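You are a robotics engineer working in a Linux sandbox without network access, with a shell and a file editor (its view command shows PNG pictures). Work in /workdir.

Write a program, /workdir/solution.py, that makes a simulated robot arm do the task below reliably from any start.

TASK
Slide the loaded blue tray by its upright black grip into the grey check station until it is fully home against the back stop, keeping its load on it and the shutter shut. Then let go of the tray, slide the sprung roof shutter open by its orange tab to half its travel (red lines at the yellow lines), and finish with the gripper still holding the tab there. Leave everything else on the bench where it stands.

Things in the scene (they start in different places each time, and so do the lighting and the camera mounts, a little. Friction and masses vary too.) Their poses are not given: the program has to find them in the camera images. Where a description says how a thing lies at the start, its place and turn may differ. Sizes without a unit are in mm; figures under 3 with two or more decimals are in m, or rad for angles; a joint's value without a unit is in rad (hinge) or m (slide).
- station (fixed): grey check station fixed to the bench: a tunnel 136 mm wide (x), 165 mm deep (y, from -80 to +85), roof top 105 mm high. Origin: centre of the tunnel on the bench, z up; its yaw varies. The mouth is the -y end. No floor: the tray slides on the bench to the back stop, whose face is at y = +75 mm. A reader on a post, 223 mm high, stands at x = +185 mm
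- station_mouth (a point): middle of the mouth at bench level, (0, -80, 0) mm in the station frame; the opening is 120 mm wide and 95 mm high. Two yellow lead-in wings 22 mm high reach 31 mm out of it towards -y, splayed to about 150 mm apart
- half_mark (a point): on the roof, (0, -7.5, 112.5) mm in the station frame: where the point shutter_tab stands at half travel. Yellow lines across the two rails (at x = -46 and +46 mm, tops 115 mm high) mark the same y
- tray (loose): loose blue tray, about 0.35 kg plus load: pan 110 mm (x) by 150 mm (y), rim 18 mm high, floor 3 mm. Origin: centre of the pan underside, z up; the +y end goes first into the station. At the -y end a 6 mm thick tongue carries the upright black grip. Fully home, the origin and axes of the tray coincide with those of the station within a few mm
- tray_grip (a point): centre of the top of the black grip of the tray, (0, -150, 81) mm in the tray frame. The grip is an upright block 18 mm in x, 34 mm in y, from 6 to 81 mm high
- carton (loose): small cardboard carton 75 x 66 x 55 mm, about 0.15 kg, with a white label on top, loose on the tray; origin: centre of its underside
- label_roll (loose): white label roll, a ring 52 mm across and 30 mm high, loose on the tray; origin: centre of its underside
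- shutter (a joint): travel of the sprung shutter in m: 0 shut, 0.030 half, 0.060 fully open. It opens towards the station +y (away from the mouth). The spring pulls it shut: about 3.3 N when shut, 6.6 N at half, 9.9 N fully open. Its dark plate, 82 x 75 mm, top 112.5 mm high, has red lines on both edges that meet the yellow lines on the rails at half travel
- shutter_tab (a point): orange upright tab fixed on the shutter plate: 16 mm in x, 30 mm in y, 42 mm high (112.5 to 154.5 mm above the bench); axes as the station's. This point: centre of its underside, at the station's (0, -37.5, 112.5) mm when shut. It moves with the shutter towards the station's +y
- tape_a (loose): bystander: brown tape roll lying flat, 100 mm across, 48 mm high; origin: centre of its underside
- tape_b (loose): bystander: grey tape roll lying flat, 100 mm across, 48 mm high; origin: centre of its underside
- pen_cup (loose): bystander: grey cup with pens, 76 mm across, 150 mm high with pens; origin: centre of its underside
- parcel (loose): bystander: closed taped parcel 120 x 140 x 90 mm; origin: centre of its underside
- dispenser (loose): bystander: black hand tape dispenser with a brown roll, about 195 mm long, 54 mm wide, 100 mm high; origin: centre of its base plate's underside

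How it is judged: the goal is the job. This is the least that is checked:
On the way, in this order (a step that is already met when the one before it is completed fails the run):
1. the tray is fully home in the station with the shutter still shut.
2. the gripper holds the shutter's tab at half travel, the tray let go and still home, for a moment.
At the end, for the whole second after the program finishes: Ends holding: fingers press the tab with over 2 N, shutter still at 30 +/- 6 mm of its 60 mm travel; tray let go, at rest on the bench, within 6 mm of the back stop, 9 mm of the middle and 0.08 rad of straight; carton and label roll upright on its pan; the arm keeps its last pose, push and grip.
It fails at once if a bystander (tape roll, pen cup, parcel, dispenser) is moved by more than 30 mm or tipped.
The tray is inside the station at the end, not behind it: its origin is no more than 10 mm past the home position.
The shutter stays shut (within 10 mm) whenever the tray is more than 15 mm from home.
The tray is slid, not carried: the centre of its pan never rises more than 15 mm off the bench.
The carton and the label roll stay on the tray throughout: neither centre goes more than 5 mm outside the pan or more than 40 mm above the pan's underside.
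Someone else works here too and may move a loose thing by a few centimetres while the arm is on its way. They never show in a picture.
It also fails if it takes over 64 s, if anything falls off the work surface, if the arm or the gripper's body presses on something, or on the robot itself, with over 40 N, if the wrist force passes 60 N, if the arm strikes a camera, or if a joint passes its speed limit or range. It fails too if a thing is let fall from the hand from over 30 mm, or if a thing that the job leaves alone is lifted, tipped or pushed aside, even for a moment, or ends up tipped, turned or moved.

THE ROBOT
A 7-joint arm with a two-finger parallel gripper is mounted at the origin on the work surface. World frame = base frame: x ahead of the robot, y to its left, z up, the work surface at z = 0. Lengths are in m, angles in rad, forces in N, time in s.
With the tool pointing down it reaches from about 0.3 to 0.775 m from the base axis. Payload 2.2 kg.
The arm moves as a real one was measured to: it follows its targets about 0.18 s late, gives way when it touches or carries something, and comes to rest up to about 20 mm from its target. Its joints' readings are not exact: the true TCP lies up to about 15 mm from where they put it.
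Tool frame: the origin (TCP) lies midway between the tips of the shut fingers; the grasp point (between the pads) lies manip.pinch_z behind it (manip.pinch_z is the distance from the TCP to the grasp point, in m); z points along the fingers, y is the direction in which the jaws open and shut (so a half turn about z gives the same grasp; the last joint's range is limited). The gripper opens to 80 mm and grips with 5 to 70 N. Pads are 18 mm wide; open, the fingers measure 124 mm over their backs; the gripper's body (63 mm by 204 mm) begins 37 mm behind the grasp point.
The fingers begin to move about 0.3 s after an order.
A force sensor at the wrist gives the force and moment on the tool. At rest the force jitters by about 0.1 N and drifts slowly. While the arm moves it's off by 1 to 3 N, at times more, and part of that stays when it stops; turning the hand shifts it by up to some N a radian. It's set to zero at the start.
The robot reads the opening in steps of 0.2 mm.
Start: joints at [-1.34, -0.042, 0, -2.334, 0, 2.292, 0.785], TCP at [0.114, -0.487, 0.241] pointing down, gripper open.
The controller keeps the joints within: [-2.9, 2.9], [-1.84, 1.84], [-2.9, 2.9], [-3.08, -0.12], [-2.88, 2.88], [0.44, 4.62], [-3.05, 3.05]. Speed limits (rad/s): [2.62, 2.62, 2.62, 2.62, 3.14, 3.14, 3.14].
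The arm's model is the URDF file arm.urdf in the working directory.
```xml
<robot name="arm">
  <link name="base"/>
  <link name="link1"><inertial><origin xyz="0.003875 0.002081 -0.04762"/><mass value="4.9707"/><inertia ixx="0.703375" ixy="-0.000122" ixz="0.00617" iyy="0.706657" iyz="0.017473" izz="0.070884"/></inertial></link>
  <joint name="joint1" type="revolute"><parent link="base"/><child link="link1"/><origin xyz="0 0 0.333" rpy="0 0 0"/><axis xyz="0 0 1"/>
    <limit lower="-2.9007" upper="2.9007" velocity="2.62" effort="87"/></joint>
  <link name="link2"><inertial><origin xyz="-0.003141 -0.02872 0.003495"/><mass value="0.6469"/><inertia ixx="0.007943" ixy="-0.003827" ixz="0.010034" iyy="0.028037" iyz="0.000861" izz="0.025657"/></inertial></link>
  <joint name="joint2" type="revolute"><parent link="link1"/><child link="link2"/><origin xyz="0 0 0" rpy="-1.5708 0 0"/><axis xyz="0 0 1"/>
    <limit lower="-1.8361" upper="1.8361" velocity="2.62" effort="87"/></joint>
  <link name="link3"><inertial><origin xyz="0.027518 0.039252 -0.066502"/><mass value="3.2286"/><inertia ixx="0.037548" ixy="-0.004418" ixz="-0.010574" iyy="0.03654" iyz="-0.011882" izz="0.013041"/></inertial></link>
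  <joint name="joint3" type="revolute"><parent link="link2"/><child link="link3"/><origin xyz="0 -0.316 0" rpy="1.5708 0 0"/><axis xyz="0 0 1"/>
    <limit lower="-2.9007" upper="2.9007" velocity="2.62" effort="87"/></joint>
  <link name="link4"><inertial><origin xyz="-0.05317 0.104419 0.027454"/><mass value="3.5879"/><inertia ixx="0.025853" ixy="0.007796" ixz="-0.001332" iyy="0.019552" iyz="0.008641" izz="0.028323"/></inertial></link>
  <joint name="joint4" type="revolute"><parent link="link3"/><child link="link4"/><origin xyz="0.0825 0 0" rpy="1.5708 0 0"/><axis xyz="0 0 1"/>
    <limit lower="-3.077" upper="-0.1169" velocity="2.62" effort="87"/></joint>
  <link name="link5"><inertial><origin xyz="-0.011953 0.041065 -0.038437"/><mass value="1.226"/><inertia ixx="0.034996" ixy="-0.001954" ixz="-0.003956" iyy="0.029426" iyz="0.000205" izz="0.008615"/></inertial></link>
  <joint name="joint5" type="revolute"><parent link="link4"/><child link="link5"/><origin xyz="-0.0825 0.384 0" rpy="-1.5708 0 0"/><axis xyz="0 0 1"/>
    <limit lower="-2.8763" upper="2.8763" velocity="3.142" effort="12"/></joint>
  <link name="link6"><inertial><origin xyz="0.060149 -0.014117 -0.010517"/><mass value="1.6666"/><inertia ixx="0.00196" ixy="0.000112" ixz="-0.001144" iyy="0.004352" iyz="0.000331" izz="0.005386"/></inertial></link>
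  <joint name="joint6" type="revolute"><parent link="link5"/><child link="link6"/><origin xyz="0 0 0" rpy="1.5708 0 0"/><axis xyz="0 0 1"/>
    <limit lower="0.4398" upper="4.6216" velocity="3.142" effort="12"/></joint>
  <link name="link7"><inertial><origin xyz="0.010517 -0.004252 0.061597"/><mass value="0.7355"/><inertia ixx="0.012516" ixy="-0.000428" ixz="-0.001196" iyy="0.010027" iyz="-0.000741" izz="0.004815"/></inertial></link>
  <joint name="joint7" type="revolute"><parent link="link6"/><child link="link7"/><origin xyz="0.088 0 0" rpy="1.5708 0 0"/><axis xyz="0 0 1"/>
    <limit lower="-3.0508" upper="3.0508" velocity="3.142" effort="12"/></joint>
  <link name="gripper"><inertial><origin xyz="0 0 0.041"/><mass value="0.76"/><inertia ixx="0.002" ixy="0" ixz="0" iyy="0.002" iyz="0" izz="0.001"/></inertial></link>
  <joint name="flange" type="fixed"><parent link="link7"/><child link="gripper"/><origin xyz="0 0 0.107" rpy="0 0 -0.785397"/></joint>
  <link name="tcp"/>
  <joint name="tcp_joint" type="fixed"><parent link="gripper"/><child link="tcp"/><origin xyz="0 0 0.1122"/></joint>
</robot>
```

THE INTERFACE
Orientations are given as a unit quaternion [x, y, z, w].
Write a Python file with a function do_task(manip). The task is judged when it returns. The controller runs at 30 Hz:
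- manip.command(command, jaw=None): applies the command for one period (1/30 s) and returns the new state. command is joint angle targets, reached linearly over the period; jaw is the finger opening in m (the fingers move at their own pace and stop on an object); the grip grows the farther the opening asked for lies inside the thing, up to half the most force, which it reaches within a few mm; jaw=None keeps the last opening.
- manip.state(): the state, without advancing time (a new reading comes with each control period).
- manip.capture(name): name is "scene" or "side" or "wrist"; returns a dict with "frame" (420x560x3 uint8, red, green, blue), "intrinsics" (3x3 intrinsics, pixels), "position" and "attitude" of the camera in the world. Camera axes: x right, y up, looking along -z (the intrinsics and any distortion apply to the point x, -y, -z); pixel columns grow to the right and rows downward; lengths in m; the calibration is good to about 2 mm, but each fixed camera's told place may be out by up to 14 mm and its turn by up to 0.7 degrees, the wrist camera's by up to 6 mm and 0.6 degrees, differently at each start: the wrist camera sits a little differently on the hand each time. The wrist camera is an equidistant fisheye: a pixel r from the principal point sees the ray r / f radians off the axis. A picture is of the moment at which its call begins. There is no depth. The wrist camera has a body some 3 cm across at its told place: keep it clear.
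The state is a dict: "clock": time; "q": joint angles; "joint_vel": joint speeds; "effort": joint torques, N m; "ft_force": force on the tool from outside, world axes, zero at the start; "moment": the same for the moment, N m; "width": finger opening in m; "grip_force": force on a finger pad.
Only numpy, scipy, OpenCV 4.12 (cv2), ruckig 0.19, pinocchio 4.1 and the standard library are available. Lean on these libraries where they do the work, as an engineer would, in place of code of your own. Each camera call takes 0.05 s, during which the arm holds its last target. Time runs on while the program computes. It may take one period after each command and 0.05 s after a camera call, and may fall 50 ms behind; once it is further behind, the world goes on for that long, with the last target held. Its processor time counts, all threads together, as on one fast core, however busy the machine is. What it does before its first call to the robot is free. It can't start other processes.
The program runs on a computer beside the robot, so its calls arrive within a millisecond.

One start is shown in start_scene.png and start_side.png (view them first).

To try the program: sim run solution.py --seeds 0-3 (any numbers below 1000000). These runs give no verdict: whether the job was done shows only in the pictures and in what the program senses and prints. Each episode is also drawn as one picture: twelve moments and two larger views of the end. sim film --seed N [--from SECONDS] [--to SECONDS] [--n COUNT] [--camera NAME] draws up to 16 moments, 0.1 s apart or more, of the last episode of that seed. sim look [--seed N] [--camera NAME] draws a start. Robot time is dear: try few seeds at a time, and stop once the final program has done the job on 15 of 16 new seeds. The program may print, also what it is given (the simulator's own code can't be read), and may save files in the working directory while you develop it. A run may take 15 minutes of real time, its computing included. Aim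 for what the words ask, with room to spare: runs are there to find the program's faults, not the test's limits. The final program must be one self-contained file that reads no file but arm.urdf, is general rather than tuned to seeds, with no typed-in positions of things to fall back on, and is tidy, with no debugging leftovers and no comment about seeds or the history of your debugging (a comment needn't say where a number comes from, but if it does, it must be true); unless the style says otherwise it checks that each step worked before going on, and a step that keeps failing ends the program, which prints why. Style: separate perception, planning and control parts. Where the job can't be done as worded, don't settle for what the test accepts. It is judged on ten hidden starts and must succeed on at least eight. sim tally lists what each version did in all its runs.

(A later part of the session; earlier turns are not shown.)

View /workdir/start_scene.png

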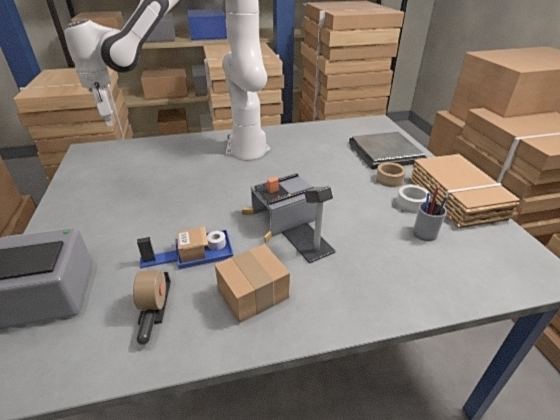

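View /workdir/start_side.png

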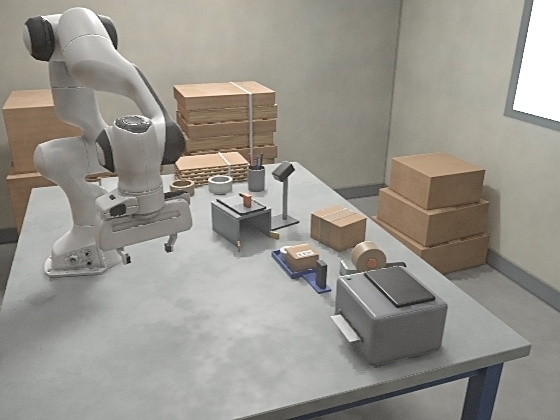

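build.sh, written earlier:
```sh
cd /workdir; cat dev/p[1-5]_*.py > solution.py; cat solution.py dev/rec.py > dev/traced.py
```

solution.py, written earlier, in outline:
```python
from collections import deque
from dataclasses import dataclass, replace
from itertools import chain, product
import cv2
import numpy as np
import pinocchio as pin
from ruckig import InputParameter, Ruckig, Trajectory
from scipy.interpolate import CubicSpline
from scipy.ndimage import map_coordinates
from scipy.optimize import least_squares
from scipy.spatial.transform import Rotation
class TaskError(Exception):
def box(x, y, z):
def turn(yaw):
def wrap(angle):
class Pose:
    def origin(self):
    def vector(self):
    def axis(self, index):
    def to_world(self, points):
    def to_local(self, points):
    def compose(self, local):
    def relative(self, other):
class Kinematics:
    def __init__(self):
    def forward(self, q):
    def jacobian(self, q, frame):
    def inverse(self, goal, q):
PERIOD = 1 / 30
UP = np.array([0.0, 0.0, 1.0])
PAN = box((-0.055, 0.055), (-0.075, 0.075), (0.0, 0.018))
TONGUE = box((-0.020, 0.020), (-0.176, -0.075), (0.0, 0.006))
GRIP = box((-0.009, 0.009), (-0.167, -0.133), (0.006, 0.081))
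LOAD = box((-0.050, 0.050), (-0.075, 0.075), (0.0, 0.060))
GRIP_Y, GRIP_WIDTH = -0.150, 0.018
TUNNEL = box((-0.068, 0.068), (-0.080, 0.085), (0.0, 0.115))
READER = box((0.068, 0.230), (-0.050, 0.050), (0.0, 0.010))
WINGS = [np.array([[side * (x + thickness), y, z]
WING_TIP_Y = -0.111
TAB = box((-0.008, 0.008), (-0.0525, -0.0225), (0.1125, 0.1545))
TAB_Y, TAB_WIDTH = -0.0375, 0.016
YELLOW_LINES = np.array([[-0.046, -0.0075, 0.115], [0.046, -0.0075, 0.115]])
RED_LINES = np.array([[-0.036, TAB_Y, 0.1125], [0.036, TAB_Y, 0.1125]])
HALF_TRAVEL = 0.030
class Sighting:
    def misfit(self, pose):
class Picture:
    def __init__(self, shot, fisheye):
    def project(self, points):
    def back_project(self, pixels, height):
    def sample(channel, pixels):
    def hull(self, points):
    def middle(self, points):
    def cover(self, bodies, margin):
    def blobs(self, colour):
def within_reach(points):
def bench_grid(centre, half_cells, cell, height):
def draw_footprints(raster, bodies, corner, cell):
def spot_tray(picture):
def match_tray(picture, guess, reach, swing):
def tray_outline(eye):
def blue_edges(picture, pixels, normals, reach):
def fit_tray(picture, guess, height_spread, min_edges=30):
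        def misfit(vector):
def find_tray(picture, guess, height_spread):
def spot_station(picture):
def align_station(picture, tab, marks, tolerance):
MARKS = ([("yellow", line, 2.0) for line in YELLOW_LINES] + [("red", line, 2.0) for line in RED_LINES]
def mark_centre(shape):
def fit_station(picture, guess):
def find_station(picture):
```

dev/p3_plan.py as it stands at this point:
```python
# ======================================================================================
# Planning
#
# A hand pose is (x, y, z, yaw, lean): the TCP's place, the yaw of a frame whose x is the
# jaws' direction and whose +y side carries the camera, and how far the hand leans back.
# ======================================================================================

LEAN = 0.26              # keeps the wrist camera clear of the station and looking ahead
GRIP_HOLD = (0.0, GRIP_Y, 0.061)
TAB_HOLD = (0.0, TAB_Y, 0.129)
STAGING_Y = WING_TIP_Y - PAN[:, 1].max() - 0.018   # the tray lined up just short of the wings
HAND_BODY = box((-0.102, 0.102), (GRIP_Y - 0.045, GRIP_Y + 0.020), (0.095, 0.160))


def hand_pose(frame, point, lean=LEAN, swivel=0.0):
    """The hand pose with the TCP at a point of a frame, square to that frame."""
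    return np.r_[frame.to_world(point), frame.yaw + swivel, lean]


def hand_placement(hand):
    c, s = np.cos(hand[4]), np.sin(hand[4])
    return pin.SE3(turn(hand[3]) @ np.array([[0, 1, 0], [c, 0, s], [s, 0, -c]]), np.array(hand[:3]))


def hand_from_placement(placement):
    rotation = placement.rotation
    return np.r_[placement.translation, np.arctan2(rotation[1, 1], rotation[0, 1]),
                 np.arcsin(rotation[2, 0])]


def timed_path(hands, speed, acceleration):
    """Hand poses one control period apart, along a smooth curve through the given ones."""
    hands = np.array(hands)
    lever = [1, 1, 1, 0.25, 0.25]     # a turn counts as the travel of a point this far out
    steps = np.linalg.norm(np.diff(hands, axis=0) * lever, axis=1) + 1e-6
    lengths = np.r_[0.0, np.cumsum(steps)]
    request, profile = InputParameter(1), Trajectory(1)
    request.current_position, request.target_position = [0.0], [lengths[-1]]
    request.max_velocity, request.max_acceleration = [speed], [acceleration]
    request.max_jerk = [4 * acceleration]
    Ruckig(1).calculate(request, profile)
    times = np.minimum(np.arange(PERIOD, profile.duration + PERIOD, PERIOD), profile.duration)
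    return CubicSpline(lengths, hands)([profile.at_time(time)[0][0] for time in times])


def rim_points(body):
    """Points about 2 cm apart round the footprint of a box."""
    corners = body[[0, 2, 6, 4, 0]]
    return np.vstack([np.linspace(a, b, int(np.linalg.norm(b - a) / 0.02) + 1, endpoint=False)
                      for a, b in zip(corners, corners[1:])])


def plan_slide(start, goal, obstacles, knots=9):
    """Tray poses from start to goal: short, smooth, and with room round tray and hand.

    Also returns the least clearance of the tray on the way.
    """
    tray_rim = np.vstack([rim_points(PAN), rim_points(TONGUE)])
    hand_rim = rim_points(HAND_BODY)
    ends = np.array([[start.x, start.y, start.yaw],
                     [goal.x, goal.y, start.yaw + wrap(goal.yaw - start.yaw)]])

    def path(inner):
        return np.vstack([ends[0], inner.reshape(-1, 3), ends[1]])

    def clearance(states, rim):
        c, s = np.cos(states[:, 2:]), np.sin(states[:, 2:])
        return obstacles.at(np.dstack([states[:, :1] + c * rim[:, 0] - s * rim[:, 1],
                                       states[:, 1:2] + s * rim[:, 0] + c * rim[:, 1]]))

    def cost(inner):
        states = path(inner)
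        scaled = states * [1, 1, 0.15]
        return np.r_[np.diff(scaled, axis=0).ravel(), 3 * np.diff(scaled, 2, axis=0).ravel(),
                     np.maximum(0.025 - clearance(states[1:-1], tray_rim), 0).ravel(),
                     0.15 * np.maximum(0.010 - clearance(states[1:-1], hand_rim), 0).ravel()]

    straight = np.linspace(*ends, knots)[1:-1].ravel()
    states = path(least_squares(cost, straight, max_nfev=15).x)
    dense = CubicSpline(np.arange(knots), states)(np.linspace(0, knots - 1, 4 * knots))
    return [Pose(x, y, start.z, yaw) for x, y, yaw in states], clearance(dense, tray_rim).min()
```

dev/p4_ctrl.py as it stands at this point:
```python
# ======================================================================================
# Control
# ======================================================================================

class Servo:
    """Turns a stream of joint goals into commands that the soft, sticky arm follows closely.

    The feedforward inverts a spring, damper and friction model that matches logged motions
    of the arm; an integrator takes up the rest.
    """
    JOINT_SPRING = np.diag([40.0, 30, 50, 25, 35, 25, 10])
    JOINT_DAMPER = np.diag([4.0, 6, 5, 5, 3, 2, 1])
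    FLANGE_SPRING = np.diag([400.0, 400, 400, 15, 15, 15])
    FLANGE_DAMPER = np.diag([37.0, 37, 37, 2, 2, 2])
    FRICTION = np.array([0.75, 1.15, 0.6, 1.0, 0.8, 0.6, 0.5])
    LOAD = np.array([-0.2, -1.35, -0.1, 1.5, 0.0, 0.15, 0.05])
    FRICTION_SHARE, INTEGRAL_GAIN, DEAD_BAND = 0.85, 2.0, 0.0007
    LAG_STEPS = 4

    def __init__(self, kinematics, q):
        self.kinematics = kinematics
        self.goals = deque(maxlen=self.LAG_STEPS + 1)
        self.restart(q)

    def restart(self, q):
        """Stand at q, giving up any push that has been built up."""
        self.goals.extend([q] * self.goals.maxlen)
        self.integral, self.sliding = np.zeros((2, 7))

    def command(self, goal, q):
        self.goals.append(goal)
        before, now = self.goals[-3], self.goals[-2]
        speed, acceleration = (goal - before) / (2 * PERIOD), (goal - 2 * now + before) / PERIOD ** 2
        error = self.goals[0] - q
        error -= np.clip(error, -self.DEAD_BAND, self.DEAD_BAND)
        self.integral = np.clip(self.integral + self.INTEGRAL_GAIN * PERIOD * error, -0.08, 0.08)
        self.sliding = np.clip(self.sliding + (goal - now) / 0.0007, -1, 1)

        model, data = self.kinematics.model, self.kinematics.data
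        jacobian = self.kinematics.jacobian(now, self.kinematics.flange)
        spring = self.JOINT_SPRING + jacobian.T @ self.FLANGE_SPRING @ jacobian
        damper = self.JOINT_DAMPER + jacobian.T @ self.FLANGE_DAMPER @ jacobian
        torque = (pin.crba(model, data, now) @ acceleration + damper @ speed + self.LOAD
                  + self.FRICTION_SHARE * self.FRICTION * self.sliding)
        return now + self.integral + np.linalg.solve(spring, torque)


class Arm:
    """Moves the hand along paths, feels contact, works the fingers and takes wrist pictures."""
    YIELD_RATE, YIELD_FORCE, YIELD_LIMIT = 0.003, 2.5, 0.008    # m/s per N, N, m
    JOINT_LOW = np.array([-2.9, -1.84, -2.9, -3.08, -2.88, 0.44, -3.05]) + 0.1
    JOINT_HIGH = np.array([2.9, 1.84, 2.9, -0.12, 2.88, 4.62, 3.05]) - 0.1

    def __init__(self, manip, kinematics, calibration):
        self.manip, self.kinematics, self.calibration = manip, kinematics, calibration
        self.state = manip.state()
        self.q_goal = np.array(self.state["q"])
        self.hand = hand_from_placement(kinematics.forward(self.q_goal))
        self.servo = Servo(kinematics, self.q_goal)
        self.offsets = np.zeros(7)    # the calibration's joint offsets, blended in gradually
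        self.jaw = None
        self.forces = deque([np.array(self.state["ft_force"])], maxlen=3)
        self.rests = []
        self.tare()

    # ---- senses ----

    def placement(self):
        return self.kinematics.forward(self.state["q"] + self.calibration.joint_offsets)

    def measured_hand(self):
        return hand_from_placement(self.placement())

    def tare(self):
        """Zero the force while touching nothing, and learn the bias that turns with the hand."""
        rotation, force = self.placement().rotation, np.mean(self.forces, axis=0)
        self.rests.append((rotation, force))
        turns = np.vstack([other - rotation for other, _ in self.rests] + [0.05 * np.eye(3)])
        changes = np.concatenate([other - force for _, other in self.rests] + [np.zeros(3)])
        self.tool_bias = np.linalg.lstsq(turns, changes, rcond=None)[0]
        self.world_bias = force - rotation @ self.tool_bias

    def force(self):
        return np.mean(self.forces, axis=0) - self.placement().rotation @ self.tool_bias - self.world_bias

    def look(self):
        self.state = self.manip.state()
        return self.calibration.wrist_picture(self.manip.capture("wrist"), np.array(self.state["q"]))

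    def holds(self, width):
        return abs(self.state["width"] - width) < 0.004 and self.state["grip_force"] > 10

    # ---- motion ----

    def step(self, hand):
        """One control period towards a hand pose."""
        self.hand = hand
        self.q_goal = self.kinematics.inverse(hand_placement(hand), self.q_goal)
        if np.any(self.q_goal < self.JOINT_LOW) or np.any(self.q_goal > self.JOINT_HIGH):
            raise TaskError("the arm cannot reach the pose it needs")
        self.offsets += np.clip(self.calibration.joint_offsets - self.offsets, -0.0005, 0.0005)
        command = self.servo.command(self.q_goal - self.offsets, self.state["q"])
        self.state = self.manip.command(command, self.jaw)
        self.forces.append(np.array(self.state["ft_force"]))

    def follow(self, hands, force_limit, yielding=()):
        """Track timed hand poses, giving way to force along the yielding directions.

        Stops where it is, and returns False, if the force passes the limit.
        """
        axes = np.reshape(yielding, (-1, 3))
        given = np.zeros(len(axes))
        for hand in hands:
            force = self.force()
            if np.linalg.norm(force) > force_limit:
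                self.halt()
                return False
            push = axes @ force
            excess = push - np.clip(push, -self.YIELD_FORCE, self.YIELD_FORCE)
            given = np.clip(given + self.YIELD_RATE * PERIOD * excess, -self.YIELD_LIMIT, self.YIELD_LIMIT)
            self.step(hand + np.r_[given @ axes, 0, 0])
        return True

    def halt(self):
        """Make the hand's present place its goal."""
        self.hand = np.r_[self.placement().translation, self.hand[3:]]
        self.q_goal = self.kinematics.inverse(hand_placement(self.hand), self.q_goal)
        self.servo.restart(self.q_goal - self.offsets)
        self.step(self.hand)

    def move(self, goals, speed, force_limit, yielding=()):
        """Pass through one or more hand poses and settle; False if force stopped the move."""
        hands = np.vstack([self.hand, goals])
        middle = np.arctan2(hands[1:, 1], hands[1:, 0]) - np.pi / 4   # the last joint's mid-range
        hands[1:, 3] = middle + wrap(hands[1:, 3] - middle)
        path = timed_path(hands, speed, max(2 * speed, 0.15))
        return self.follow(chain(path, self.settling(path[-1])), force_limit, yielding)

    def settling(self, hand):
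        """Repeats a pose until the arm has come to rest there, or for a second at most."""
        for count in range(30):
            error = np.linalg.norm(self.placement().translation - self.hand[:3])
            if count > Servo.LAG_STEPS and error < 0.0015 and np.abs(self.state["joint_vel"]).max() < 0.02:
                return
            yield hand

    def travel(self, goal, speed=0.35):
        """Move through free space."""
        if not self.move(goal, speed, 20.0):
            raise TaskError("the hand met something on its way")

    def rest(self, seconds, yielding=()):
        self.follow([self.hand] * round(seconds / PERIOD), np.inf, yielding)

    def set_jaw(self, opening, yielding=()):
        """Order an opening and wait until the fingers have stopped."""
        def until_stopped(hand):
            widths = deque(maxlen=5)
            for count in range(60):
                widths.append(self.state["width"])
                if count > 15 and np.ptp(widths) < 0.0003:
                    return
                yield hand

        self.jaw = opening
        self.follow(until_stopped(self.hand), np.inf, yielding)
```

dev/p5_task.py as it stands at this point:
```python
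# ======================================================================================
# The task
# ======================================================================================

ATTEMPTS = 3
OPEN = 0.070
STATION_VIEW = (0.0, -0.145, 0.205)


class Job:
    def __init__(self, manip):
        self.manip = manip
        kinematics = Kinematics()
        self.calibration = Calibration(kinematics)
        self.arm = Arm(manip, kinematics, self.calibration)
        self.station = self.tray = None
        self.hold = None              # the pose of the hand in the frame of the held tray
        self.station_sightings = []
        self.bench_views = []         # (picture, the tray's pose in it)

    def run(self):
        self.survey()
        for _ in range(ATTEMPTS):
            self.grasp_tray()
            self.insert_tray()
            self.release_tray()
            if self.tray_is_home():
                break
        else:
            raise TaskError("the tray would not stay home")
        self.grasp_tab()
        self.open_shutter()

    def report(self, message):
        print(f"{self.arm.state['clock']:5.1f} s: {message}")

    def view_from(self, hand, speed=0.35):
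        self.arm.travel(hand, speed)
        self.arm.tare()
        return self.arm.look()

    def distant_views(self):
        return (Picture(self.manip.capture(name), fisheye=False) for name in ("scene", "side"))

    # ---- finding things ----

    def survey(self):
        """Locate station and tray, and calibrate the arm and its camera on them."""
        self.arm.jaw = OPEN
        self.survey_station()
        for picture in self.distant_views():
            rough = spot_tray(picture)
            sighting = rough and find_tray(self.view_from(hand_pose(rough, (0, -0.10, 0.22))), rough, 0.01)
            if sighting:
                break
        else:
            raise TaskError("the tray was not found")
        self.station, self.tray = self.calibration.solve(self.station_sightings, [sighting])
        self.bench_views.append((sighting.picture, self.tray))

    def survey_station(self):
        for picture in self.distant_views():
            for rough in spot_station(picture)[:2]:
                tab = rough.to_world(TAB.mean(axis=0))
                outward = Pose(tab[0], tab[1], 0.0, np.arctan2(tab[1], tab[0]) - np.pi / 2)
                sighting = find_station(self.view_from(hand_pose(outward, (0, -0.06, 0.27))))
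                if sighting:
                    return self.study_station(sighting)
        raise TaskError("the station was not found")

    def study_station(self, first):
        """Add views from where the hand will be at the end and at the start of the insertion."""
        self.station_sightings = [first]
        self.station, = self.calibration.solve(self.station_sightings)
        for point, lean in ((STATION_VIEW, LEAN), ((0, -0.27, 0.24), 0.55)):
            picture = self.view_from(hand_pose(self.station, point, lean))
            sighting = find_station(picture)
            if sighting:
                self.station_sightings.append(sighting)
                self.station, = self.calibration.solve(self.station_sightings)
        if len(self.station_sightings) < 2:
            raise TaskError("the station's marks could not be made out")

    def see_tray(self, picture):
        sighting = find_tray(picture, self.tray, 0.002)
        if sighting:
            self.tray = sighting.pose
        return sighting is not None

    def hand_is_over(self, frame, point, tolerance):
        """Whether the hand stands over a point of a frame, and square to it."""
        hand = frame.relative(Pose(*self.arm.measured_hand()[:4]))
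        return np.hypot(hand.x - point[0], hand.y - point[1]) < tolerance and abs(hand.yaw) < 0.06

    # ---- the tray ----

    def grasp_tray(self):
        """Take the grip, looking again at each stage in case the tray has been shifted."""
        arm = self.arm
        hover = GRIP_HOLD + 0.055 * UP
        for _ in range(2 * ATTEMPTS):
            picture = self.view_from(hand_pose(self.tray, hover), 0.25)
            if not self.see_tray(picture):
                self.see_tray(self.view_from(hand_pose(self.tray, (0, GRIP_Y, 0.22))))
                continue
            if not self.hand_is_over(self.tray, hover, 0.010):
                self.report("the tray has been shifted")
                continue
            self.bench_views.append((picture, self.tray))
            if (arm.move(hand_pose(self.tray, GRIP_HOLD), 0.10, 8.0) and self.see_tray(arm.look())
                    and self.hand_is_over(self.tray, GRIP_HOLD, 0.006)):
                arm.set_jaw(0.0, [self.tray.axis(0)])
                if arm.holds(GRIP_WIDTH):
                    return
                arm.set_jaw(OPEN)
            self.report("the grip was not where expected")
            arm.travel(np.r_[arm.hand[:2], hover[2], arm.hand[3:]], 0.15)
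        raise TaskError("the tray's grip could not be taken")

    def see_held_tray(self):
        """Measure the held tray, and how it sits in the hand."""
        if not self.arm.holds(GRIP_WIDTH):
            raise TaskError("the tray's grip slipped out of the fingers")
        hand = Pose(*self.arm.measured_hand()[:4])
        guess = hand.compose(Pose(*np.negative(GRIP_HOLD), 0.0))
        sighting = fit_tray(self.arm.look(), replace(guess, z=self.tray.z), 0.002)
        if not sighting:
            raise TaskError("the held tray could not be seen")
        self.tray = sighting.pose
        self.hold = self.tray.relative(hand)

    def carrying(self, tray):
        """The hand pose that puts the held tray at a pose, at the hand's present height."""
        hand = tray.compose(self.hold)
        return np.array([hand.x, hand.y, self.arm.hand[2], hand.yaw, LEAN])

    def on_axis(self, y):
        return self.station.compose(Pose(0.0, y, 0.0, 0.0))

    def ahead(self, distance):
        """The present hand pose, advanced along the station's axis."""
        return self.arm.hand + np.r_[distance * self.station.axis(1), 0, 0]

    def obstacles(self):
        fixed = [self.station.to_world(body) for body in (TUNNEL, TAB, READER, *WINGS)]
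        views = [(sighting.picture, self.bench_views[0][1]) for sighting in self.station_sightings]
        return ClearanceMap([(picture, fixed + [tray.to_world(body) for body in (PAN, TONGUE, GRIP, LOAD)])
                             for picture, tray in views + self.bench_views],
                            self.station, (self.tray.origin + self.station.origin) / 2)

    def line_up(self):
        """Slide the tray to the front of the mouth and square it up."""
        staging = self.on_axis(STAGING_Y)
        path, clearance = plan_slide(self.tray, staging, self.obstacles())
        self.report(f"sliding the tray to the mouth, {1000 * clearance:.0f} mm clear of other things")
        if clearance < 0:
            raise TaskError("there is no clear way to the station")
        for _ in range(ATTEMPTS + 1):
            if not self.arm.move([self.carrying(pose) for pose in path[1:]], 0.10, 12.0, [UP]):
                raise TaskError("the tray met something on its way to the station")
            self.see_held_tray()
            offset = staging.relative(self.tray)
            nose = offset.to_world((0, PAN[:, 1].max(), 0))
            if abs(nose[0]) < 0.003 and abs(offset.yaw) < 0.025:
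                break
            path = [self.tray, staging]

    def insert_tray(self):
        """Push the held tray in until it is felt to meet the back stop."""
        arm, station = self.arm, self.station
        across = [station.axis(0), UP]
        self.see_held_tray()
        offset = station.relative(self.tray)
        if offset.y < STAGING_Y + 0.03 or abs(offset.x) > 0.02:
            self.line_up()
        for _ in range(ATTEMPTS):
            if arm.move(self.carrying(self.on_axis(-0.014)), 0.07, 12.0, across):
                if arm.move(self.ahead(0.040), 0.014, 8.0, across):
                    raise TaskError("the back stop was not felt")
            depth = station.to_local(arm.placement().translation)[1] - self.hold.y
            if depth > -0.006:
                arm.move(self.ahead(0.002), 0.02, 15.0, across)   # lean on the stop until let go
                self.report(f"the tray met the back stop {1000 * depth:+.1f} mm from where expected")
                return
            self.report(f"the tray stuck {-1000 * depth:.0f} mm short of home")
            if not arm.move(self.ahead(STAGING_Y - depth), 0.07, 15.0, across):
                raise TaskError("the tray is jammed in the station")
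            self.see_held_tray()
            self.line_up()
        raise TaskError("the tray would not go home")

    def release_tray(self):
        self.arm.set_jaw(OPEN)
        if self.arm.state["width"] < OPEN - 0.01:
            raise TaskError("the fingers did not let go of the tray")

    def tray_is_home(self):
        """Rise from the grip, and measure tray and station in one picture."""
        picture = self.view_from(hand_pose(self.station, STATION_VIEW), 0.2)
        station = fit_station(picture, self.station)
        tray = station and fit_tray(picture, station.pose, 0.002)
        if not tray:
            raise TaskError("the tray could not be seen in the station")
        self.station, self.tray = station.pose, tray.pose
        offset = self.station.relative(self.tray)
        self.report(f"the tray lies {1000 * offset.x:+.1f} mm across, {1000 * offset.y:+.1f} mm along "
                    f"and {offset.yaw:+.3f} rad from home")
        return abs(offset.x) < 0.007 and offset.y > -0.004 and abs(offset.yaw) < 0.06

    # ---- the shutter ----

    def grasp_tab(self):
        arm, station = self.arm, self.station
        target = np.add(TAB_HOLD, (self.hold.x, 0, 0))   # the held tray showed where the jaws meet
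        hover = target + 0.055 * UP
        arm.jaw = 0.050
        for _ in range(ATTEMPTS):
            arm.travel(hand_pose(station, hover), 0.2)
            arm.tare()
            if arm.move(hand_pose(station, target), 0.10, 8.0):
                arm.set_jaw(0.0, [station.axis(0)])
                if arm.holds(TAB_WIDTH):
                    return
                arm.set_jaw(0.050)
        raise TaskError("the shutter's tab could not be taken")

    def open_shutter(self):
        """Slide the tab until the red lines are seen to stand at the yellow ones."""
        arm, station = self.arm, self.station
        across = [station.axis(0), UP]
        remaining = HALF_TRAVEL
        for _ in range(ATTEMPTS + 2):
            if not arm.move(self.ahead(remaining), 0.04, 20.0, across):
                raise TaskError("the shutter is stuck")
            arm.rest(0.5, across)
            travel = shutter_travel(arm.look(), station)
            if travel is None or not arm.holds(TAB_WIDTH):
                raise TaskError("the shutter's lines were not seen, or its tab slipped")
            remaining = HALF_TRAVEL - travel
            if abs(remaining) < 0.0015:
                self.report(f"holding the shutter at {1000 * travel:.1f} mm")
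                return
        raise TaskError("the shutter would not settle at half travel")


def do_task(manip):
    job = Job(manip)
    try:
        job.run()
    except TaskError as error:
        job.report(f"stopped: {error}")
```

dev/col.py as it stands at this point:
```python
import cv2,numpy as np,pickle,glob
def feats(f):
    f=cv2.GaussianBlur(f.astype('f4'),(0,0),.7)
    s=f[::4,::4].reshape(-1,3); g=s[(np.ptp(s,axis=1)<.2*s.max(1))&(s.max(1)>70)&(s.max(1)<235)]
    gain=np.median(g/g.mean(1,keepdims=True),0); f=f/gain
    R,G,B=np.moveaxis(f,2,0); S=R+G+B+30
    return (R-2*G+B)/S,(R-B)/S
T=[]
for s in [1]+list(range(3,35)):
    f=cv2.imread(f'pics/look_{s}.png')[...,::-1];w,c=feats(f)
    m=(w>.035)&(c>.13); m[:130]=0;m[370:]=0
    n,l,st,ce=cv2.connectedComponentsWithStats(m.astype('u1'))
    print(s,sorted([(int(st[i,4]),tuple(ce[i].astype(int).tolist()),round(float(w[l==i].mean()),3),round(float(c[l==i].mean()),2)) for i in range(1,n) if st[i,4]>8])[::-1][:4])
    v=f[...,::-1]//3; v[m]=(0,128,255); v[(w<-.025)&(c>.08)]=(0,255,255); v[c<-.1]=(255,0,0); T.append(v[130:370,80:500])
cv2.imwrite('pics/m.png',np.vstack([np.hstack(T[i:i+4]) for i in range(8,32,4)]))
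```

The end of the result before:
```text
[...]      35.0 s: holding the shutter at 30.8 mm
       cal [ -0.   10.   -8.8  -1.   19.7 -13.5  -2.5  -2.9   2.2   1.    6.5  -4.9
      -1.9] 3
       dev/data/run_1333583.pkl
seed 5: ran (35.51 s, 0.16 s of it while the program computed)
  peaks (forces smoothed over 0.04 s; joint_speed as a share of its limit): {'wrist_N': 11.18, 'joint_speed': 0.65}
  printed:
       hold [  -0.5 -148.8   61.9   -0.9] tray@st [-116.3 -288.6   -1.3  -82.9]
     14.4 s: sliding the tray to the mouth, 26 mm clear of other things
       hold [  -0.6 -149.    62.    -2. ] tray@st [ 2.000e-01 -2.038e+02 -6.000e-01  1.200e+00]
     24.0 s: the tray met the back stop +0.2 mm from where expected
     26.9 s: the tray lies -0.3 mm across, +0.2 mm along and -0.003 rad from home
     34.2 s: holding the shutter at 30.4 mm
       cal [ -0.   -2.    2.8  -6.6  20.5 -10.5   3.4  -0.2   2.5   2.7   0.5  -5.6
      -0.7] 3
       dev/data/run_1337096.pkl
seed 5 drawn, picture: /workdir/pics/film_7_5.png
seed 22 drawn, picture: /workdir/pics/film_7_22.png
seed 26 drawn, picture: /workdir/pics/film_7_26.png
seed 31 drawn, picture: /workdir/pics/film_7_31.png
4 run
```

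```bash
cd /workdir; cat > dev/t3.py <<'E'
import sys,pickle; sys.path.insert(0,'.')
from solution import *
np.set_printoptions(precision=3,suppress=True,linewidth=200)
log,shots=pickle.load(open('dev/data/run_1335047.pkl','rb'))
p=Picture(shots[0],False)
for s in spot_station(p): print(s.vector(), p.project(s.to_world(TAB.mean(0))))
print(p.blobs('orange'),p.blobs('yellow'))
for s in log[::6]: print(s['hand'],s['ref'])
v=shots[0]['frame'][...,::-1].copy(); w=v//3; w[(p.redness>.035)&(p.warmth>.12)]=(0,128,255); w[(p.redness<-.02)&(p.warmth>.06)]=(0,255,255)
cv2.imwrite('pics/m.png',cv2.resize(np.hstack([v,w]),None,fx=1.5,fy=1.5))
E
python3 dev/t3.py
```

View /workdir/pics/m.png

View /workdir/pics/film_7_26.png

```text
[ 0.446  0.202 -0.     0.058] [327.622 175.128]
(array([[327.622, 175.128],
       [170.462, 292.769]]), array([148,  13], dtype=int32)) (array([[278.546,  29.354],
       [314.5  ,  26.5  ],
       [180.845,  47.103],
       [ 77.233,  60.433],
       [169.988, 101.325],
       [203.917,  72.833],
       [ 33.744, 108.89 ],
       [210.741, 122.362],
       [301.333, 196.933],
       [316.018, 222.618]]), array([ 130,   30, 1448,   30, 1786,   12,   82,   58,   15,   55], dtype=int32))
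[ 0.114 -0.485  0.24  -2.911 -0.004] [-1.34  -0.043  0.    -2.339 -0.     2.292  0.785]
[ 0.116 -0.48   0.24  -2.898 -0.002] [-1.334 -0.055  0.    -2.354 -0.     2.297  0.779]
[ 0.126 -0.458  0.241 -2.838  0.007] [-1.302 -0.116  0.    -2.424  0.     2.315  0.75 ]
[ 0.145 -0.414  0.243 -2.721  0.026] [-1.234 -0.234  0.    -2.549  0.003  2.341  0.699]
[ 0.169 -0.36   0.246 -2.576  0.048] [-1.134 -0.379  0.    -2.686  0.009  2.355  0.65 ]
[ 0.193 -0.306  0.248 -2.43   0.071] [-1.012 -0.523  0.    -2.803  0.015  2.35   0.622]
[ 0.217 -0.252  0.251 -2.284  0.094] [-0.865 -0.659  0.    -2.896  0.02   2.33   0.621]
[ 0.241 -0.198  0.253 -2.138  0.117] [-0.693 -0.773  0.    -2.963  0.02   2.306  0.647]
```

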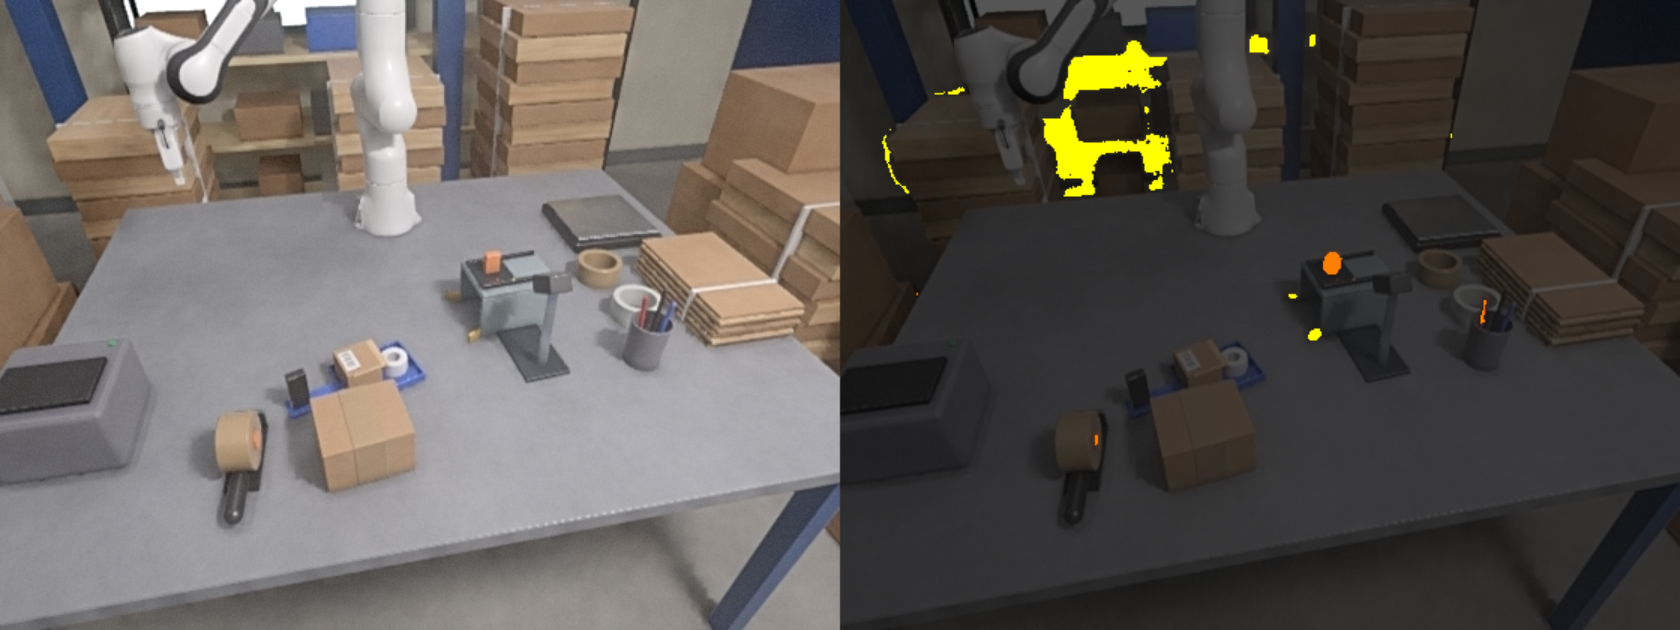

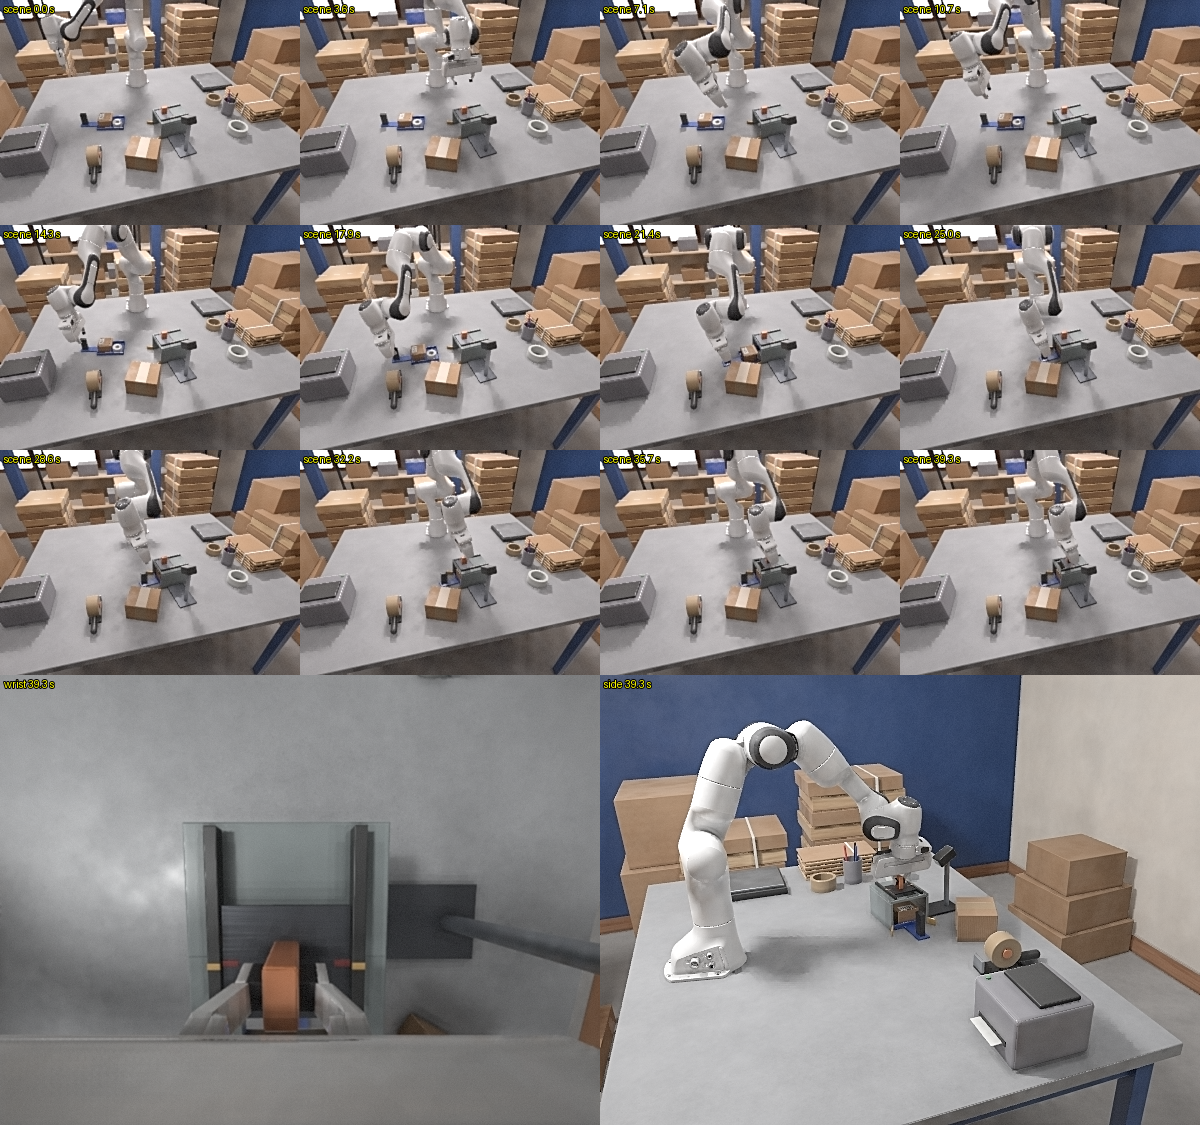

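```bash
cd /workdir; python3 - <<'E'
p=open('dev/p3_plan.py').read()
p=p.replace('''def timed_path(''','''def sweep(start, goal):
    """Hand poses leading to a goal in an arc round the base, which a straight line may graze."""
    ends = np.array([start, goal])
    ends[:, 0], ends[:, 1] = np.hypot(ends[:, 0], ends[:, 1]), np.arctan2(ends[:, 1], ends[:, 0])
    ends[1, 3] = reachable_yaw(goal)
    hands = np.linspace(*ends, 5)[1:]
    hands[:, 0], hands[:, 1] = hands[:, 0] * np.cos(hands[:, 1]), hands[:, 0] * np.sin(hands[:, 1])
    return hands


def timed_path(''').replace('''def sweep(''','''def reachable_yaw(hand):
    """The hand's yaw, give or take whole turns, nearest the middle of the last joint's range."""
    middle = np.arctan2(hand[1], hand[0]) - np.pi / 4
    return middle + wrap(hand[3] - middle)


def sweep(''')
p=p.replace("def hand_pose(frame, point, lean=LEAN, swivel=0.0)","def hand_pose(frame, point, lean=LEAN)").replace("frame.yaw + swivel","frame.yaw")
open('dev/p3_plan.py','w').write(p)
c=open('dev/p4_ctrl.py').read()
c=c.replace('''        middle = np.arctan2(hands[1:, 1], hands[1:, 0]) - np.pi / 4   # the last joint's mid-range
        hands[1:, 3] = middle + wrap(hands[1:, 3] - middle)
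''','''        hands[:, 3] = np.unwrap(hands[:, 3])
''').replace("self.move(goal, speed, 20.0)","self.move(sweep(self.hand, goal), speed, 20.0)").replace("]) + 0.1","]) + 0.05").replace("]) - 0.1","]) - 0.05")
open('dev/p4_ctrl.py','w').write(c)
t=open('dev/p5_task.py').read()
t=t.replace("hand_pose(outward, (0, -0.06, 0.27))","hand_pose(outward, (0, 0, 0.27), lean=0.0)")
open('dev/p5_task.py','w').write(t)
E
sh dev/build.sh
cat > dev/t4.py <<'E'
import sys,pickle,glob; sys.path.insert(0,'.')
from solution import *
np.set_printoptions(precision=3,suppress=True,linewidth=200)
ims=[]
for f in sorted(glob.glob('dev/data/run_*')):
    log,shots=pickle.load(open(f,'rb'))
    for D,corner,path in shots[0].get('notes',[])[:1]:
        im=cv2.resize(np.where(D<0,60,230).astype('u1'),None,fx=2,fy=2,interpolation=0);im=cv2.cvtColor(im,8)
        for v in path:
            for b,c in ((PAN,(255,0,0)),(TONGUE,(255,0,0)),(HAND_BODY,(0,160,0))):
                cv2.polylines(im,[cv2.convexHull(((Pose(*v).to_world(b)-corner)[:,:2]/.002).astype('i4'))],True,c)
        cv2.putText(im,f[-11:-4],(5,20),0,.7,(0,0,255),2); ims.append(im[:,:])
ims=ims[-12:]
while len(ims)%3: ims.append(ims[0]*0)
cv2.imwrite('pics/m.png',np.vstack([np.hstack(ims[i:i+3]) for i in range(0,len(ims),3)]))
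E
python3 dev/t4.py
cat > dev/t5.py <<'E'
import sys,pickle,glob; sys.path.insert(0,'.')
from solution import *
np.set_printoptions(precision=2,suppress=True,linewidth=200)
log,shots=pickle.load(open('dev/data/run_1335047.pkl','rb'))
k=Kinematics()
for s in [1]+list(range(3,35)):
    p=Picture(dict(shots[0],frame=cv2.imread(f'pics/look_{s}.png')[...,::-1]),False); st=spot_station(p)[0]; tr=spot_tray(p)
    q=np.array([-1.34,-.042,0,-2.334,0,2.292,.785]);h=hand_from_placement(k.forward(q));Q=[];V=0
    tab=st.to_world(TAB.mean(0));o=Pose(tab[0],tab[1],0,np.arctan2(tab[1],tab[0])-np.pi/2)
    for g in [hand_pose(o,(0,0,.27),0),hand_pose(st,STATION_VIEW),hand_pose(st,(0,-.27,.24),.55),hand_pose(tr,(0,-.1,.22)),hand_pose(tr,GRIP_HOLD),hand_pose(st,(0,STAGING_Y-.15,.06)),hand_pose(st,GRIP_HOLD),hand_pose(st,TAB_HOLD)]:
        for h in timed_path(np.vstack([h,sweep(h,g)]),.35,.7): q=k.inverse(hand_placement(h),q);Q.append(q)
    Q=np.array(Q);print(s,st.vector(),tr.vector(),'margin',np.minimum(Q-Arm.JOINT_LOW,Arm.JOINT_HIGH-Q).min(0),'v',abs(np.diff(Q,axis=0)).max(0)*30)
E
python3 dev/t5.py
```

View /workdir/pics/m.png

```text
1 [ 0.58  0.26 -0.    0.34] [ 0.48 -0.15  0.   -0.14] margin [1.51 0.93 2.85 0.7  2.34 1.24 1.44] v [0.61 0.58 0.   0.75 0.41 0.68 1.79]
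3 [ 0.45  0.28 -0.   -0.22] [ 0.44 -0.14  0.   -0.49] margin [1.51 1.42 2.85 0.3  1.89 1.7  1.49] v [0.78 0.66 0.   0.55 0.77 0.61 2.02]
4 [ 0.54  0.07 -0.    0.06] [ 0.5  -0.19  0.   -0.04] margin [1.51 1.11 2.85 0.7  2.35 1.31 1.39] v [0.62 0.55 0.   0.6  0.44 0.71 1.86]
5 [ 0.62  0.05 -0.   -0.18] [ 0.48 -0.29  0.   -0.49] margin [1.51 1.14 2.85 0.7  2.28 1.43 1.57] v [0.6  0.52 0.   0.34 0.49 0.58 1.87]
6 [ 0.54  0.15 -0.   -0.14] [ 0.39 -0.13  0.   -0.24] margin [1.51 1.36 2.85 0.51 2.23 1.55 1.35] v [0.62 0.71 0.   0.48 0.59 0.58 2.  ]
7 [ 0.44  0.22 -0.   -0.02] [ 0.6  -0.08  0.   -0.14] margin [1.51 1.15 2.85 0.44 2.09 1.57 1.44] v [0.73 0.65 0.   0.95 0.65 0.63 2.1 ]
8 [ 0.5   0.25 -0.   -0.1 ] [ 0.5  -0.08  0.    0.16] margin [1.51 1.25 2.85 0.61 2.15 1.61 1.36] v [0.66 0.57 0.   0.66 0.67 0.54 2.04]
9 [ 0.52  0.25 -0.    0.22] [ 0.53 -0.24  0.   -0.19] margin [1.51 1.12 2.85 0.7  2.3  1.42 1.48] v [0.62 0.52 0.   0.41 0.49 0.63 1.9 ]
10 [ 0.47  0.17 -0.    0.18] [ 0.6  -0.08  0.    0.36] margin [1.51 0.92 2.85 0.61 2.32 1.4  1.35] v [0.63 0.58 0.   1.08 0.49 0.68 1.94]
11 [ 0.47  0.23 -0.   -0.3 ] [ 0.55 -0.1   0.   -0.24] margin [1.51 1.27 2.85 0.31 1.89 1.71 1.48] v [0.79 0.76 0.   0.96 0.77 0.59 2.06]
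12 [ 0.53  0.28 -0.   -0.22] [ 0.52 -0.1   0.    0.06] margin [1.51 1.22 2.85 0.53 2.09 1.62 1.42] v [0.63 0.56 0.   0.78 0.71 0.61 1.99]
13 [ 0.56  0.31 -0.   -0.1 ] [ 0.48 -0.08  0.   -0.04] margin [1.51 1.32 2.85 0.7  2.13 1.63 1.43] v [0.61 0.6  0.   0.51 0.64 0.58 1.95]
14 [ 0.57  0.21 -0.    0.22] [ 0.51 -0.23  0.    0.16] margin [1.51 1.02 2.85 0.7  2.32 1.32 1.26] v [0.61 0.55 0.   0.52 0.44 0.65 1.84]
15 [ 0.5   0.32 -0.   -0.26] [ 0.45 -0.35  0.   -0.14] margin [1.51 1.01 2.85 0.4  2.01 1.46 1.31] v [0.69 0.54 0.   0.8  0.74 0.67 1.89]
16 [ 0.55  0.14 -0.   -0.06] [ 0.49 -0.17  0.    0.56] margin [1.51 1.04 2.85 0.7  2.27 1.4  1.06] v [0.62 0.58 0.   0.71 0.63 0.6  1.95]
17 [ 0.6   0.14 -0.   -0.06] [ 0.43 -0.17  0.    0.16] margin [1.51 1.17 2.85 0.7  2.27 1.45 1.2 ] v [0.61 0.61 0.   0.42 0.5  0.57 1.89]
18 [ 0.43  0.14 -0.   -0.22] [ 0.49 -0.13  0.    0.26] margin [1.51 1.19 2.85 0.3  1.97 1.56 1.25] v [0.83 0.71 0.   1.02 0.68 0.66 2.14]
19 [ 0.52  0.13 -0.   -0.26] [ 0.53 -0.18  0.    0.06] margin [1.51 1.11 2.85 0.57 2.14 1.54 1.37] v [0.67 0.59 0.   1.   0.66 0.57 2.06]
20 [ 0.36  0.27 -0.    0.06] [ 0.45 -0.21  0.    0.56] margin [1.51 1.08 2.85 0.27 1.91 1.45 0.98] v [0.87 0.7  0.   1.08 0.7  0.66 2.15]
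21 [ 0.44  0.21 -0.   -0.18] [ 0.49 -0.17  0.    0.01] margin [1.51 1.2  2.85 0.37 1.97 1.59 1.37] v [0.8  0.68 0.   1.   0.72 0.62 2.12]
22 [ 0.45  0.2  -0.    0.06] [ 0.59 -0.09  0.    0.31] margin [1.51 0.96 2.85 0.5  2.18 1.45 1.37] v [0.66 0.71 0.   1.24 0.59 0.64 2.04]
23 [ 0.64  0.17 -0.   -0.26] [ 0.51 -0.06  0.    0.01] margin [1.51 1.24 2.85 0.7  2.17 1.59 1.46] v [0.6  0.57 0.   0.47 0.62 0.54 1.91]
24 [ 0.59  0.25 -0.   -0.02] [ 0.55 -0.18  0.   -0.34] margin [1.51 1.22 2.85 0.7  2.22 1.54 1.63] v [0.61 0.51 0.   0.38 0.55 0.49 1.91]
25 [ 0.51  0.05 -0.   -0.14] [ 0.54 -0.25  0.   -0.04] margin [1.51 1.01 2.85 0.61 2.29 1.44 1.4 ] v [0.63 0.53 0.   0.96 0.52 0.66 1.97]
26 [ 0.56  0.11 -0.    0.14] [ 0.47 -0.22  0.   -0.09] margin [1.51 1.03 2.85 0.7  2.36 1.27 1.36] v [0.61 0.57 0.   0.64 0.42 0.71 1.83]
27 [ 0.61  0.26 -0.   -0.18] [ 0.59 -0.04  0.    0.11] margin [1.51 1.1  2.85 0.7  2.14 1.57 1.53] v [0.6  0.51 0.   0.73 0.65 0.57 1.92]
28 [ 0.65  0.28 -0.   -0.26] [ 0.49 -0.29  0.    0.46] margin [1.51 0.85 2.85 0.7  2.11 1.32 1.02] v [0.59 0.6  0.   0.81 0.66 0.66 1.84]
29 [ 0.57  0.12 -0.   -0.18] [ 0.54 -0.2   0.    0.16] margin [1.51 1.01 2.85 0.7  2.24 1.46 1.31] v [0.61 0.54 0.   0.87 0.59 0.56 1.96]
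30 [ 0.46  0.26 -0.    0.1 ] [ 0.48 -0.24  0.   -0.14] margin [1.51 1.18 2.85 0.58 2.19 1.55 1.39] v [0.65 0.55 0.   0.49 0.61 0.6  2.04]
31 [ 0.48  0.17 -0.    0.06] [ 0.58 -0.29  0.   -0.24] margin [1.51 0.93 2.85 0.59 2.26 1.46 1.44] v [0.63 0.53 0.   0.97 0.54 0.65 1.99]
32 [ 0.55  0.16 -0.   -0.06] [ 0.51 -0.18  0.    0.11] margin [1.51 1.12 2.85 0.7  2.25 1.49 1.32] v [0.62 0.55 0.   0.54 0.55 0.58 1.96]
33 [ 0.56  0.09 -0.   -0.14] [ 0.5  -0.16  0.    0.21] margin [1.51 1.14 2.85 0.7  2.27 1.47 1.27] v [0.62 0.57 0.   0.45 0.59 0.61 1.94]
34 [ 0.31  0.28 -0.    0.1 ] [ 0.43 -0.15  0.    0.11] margin [1.51 1.3  2.85 0.15 1.78 1.55 1.25] v [0.98 0.66 0.   0.9  0.7  0.7  2.17]
```

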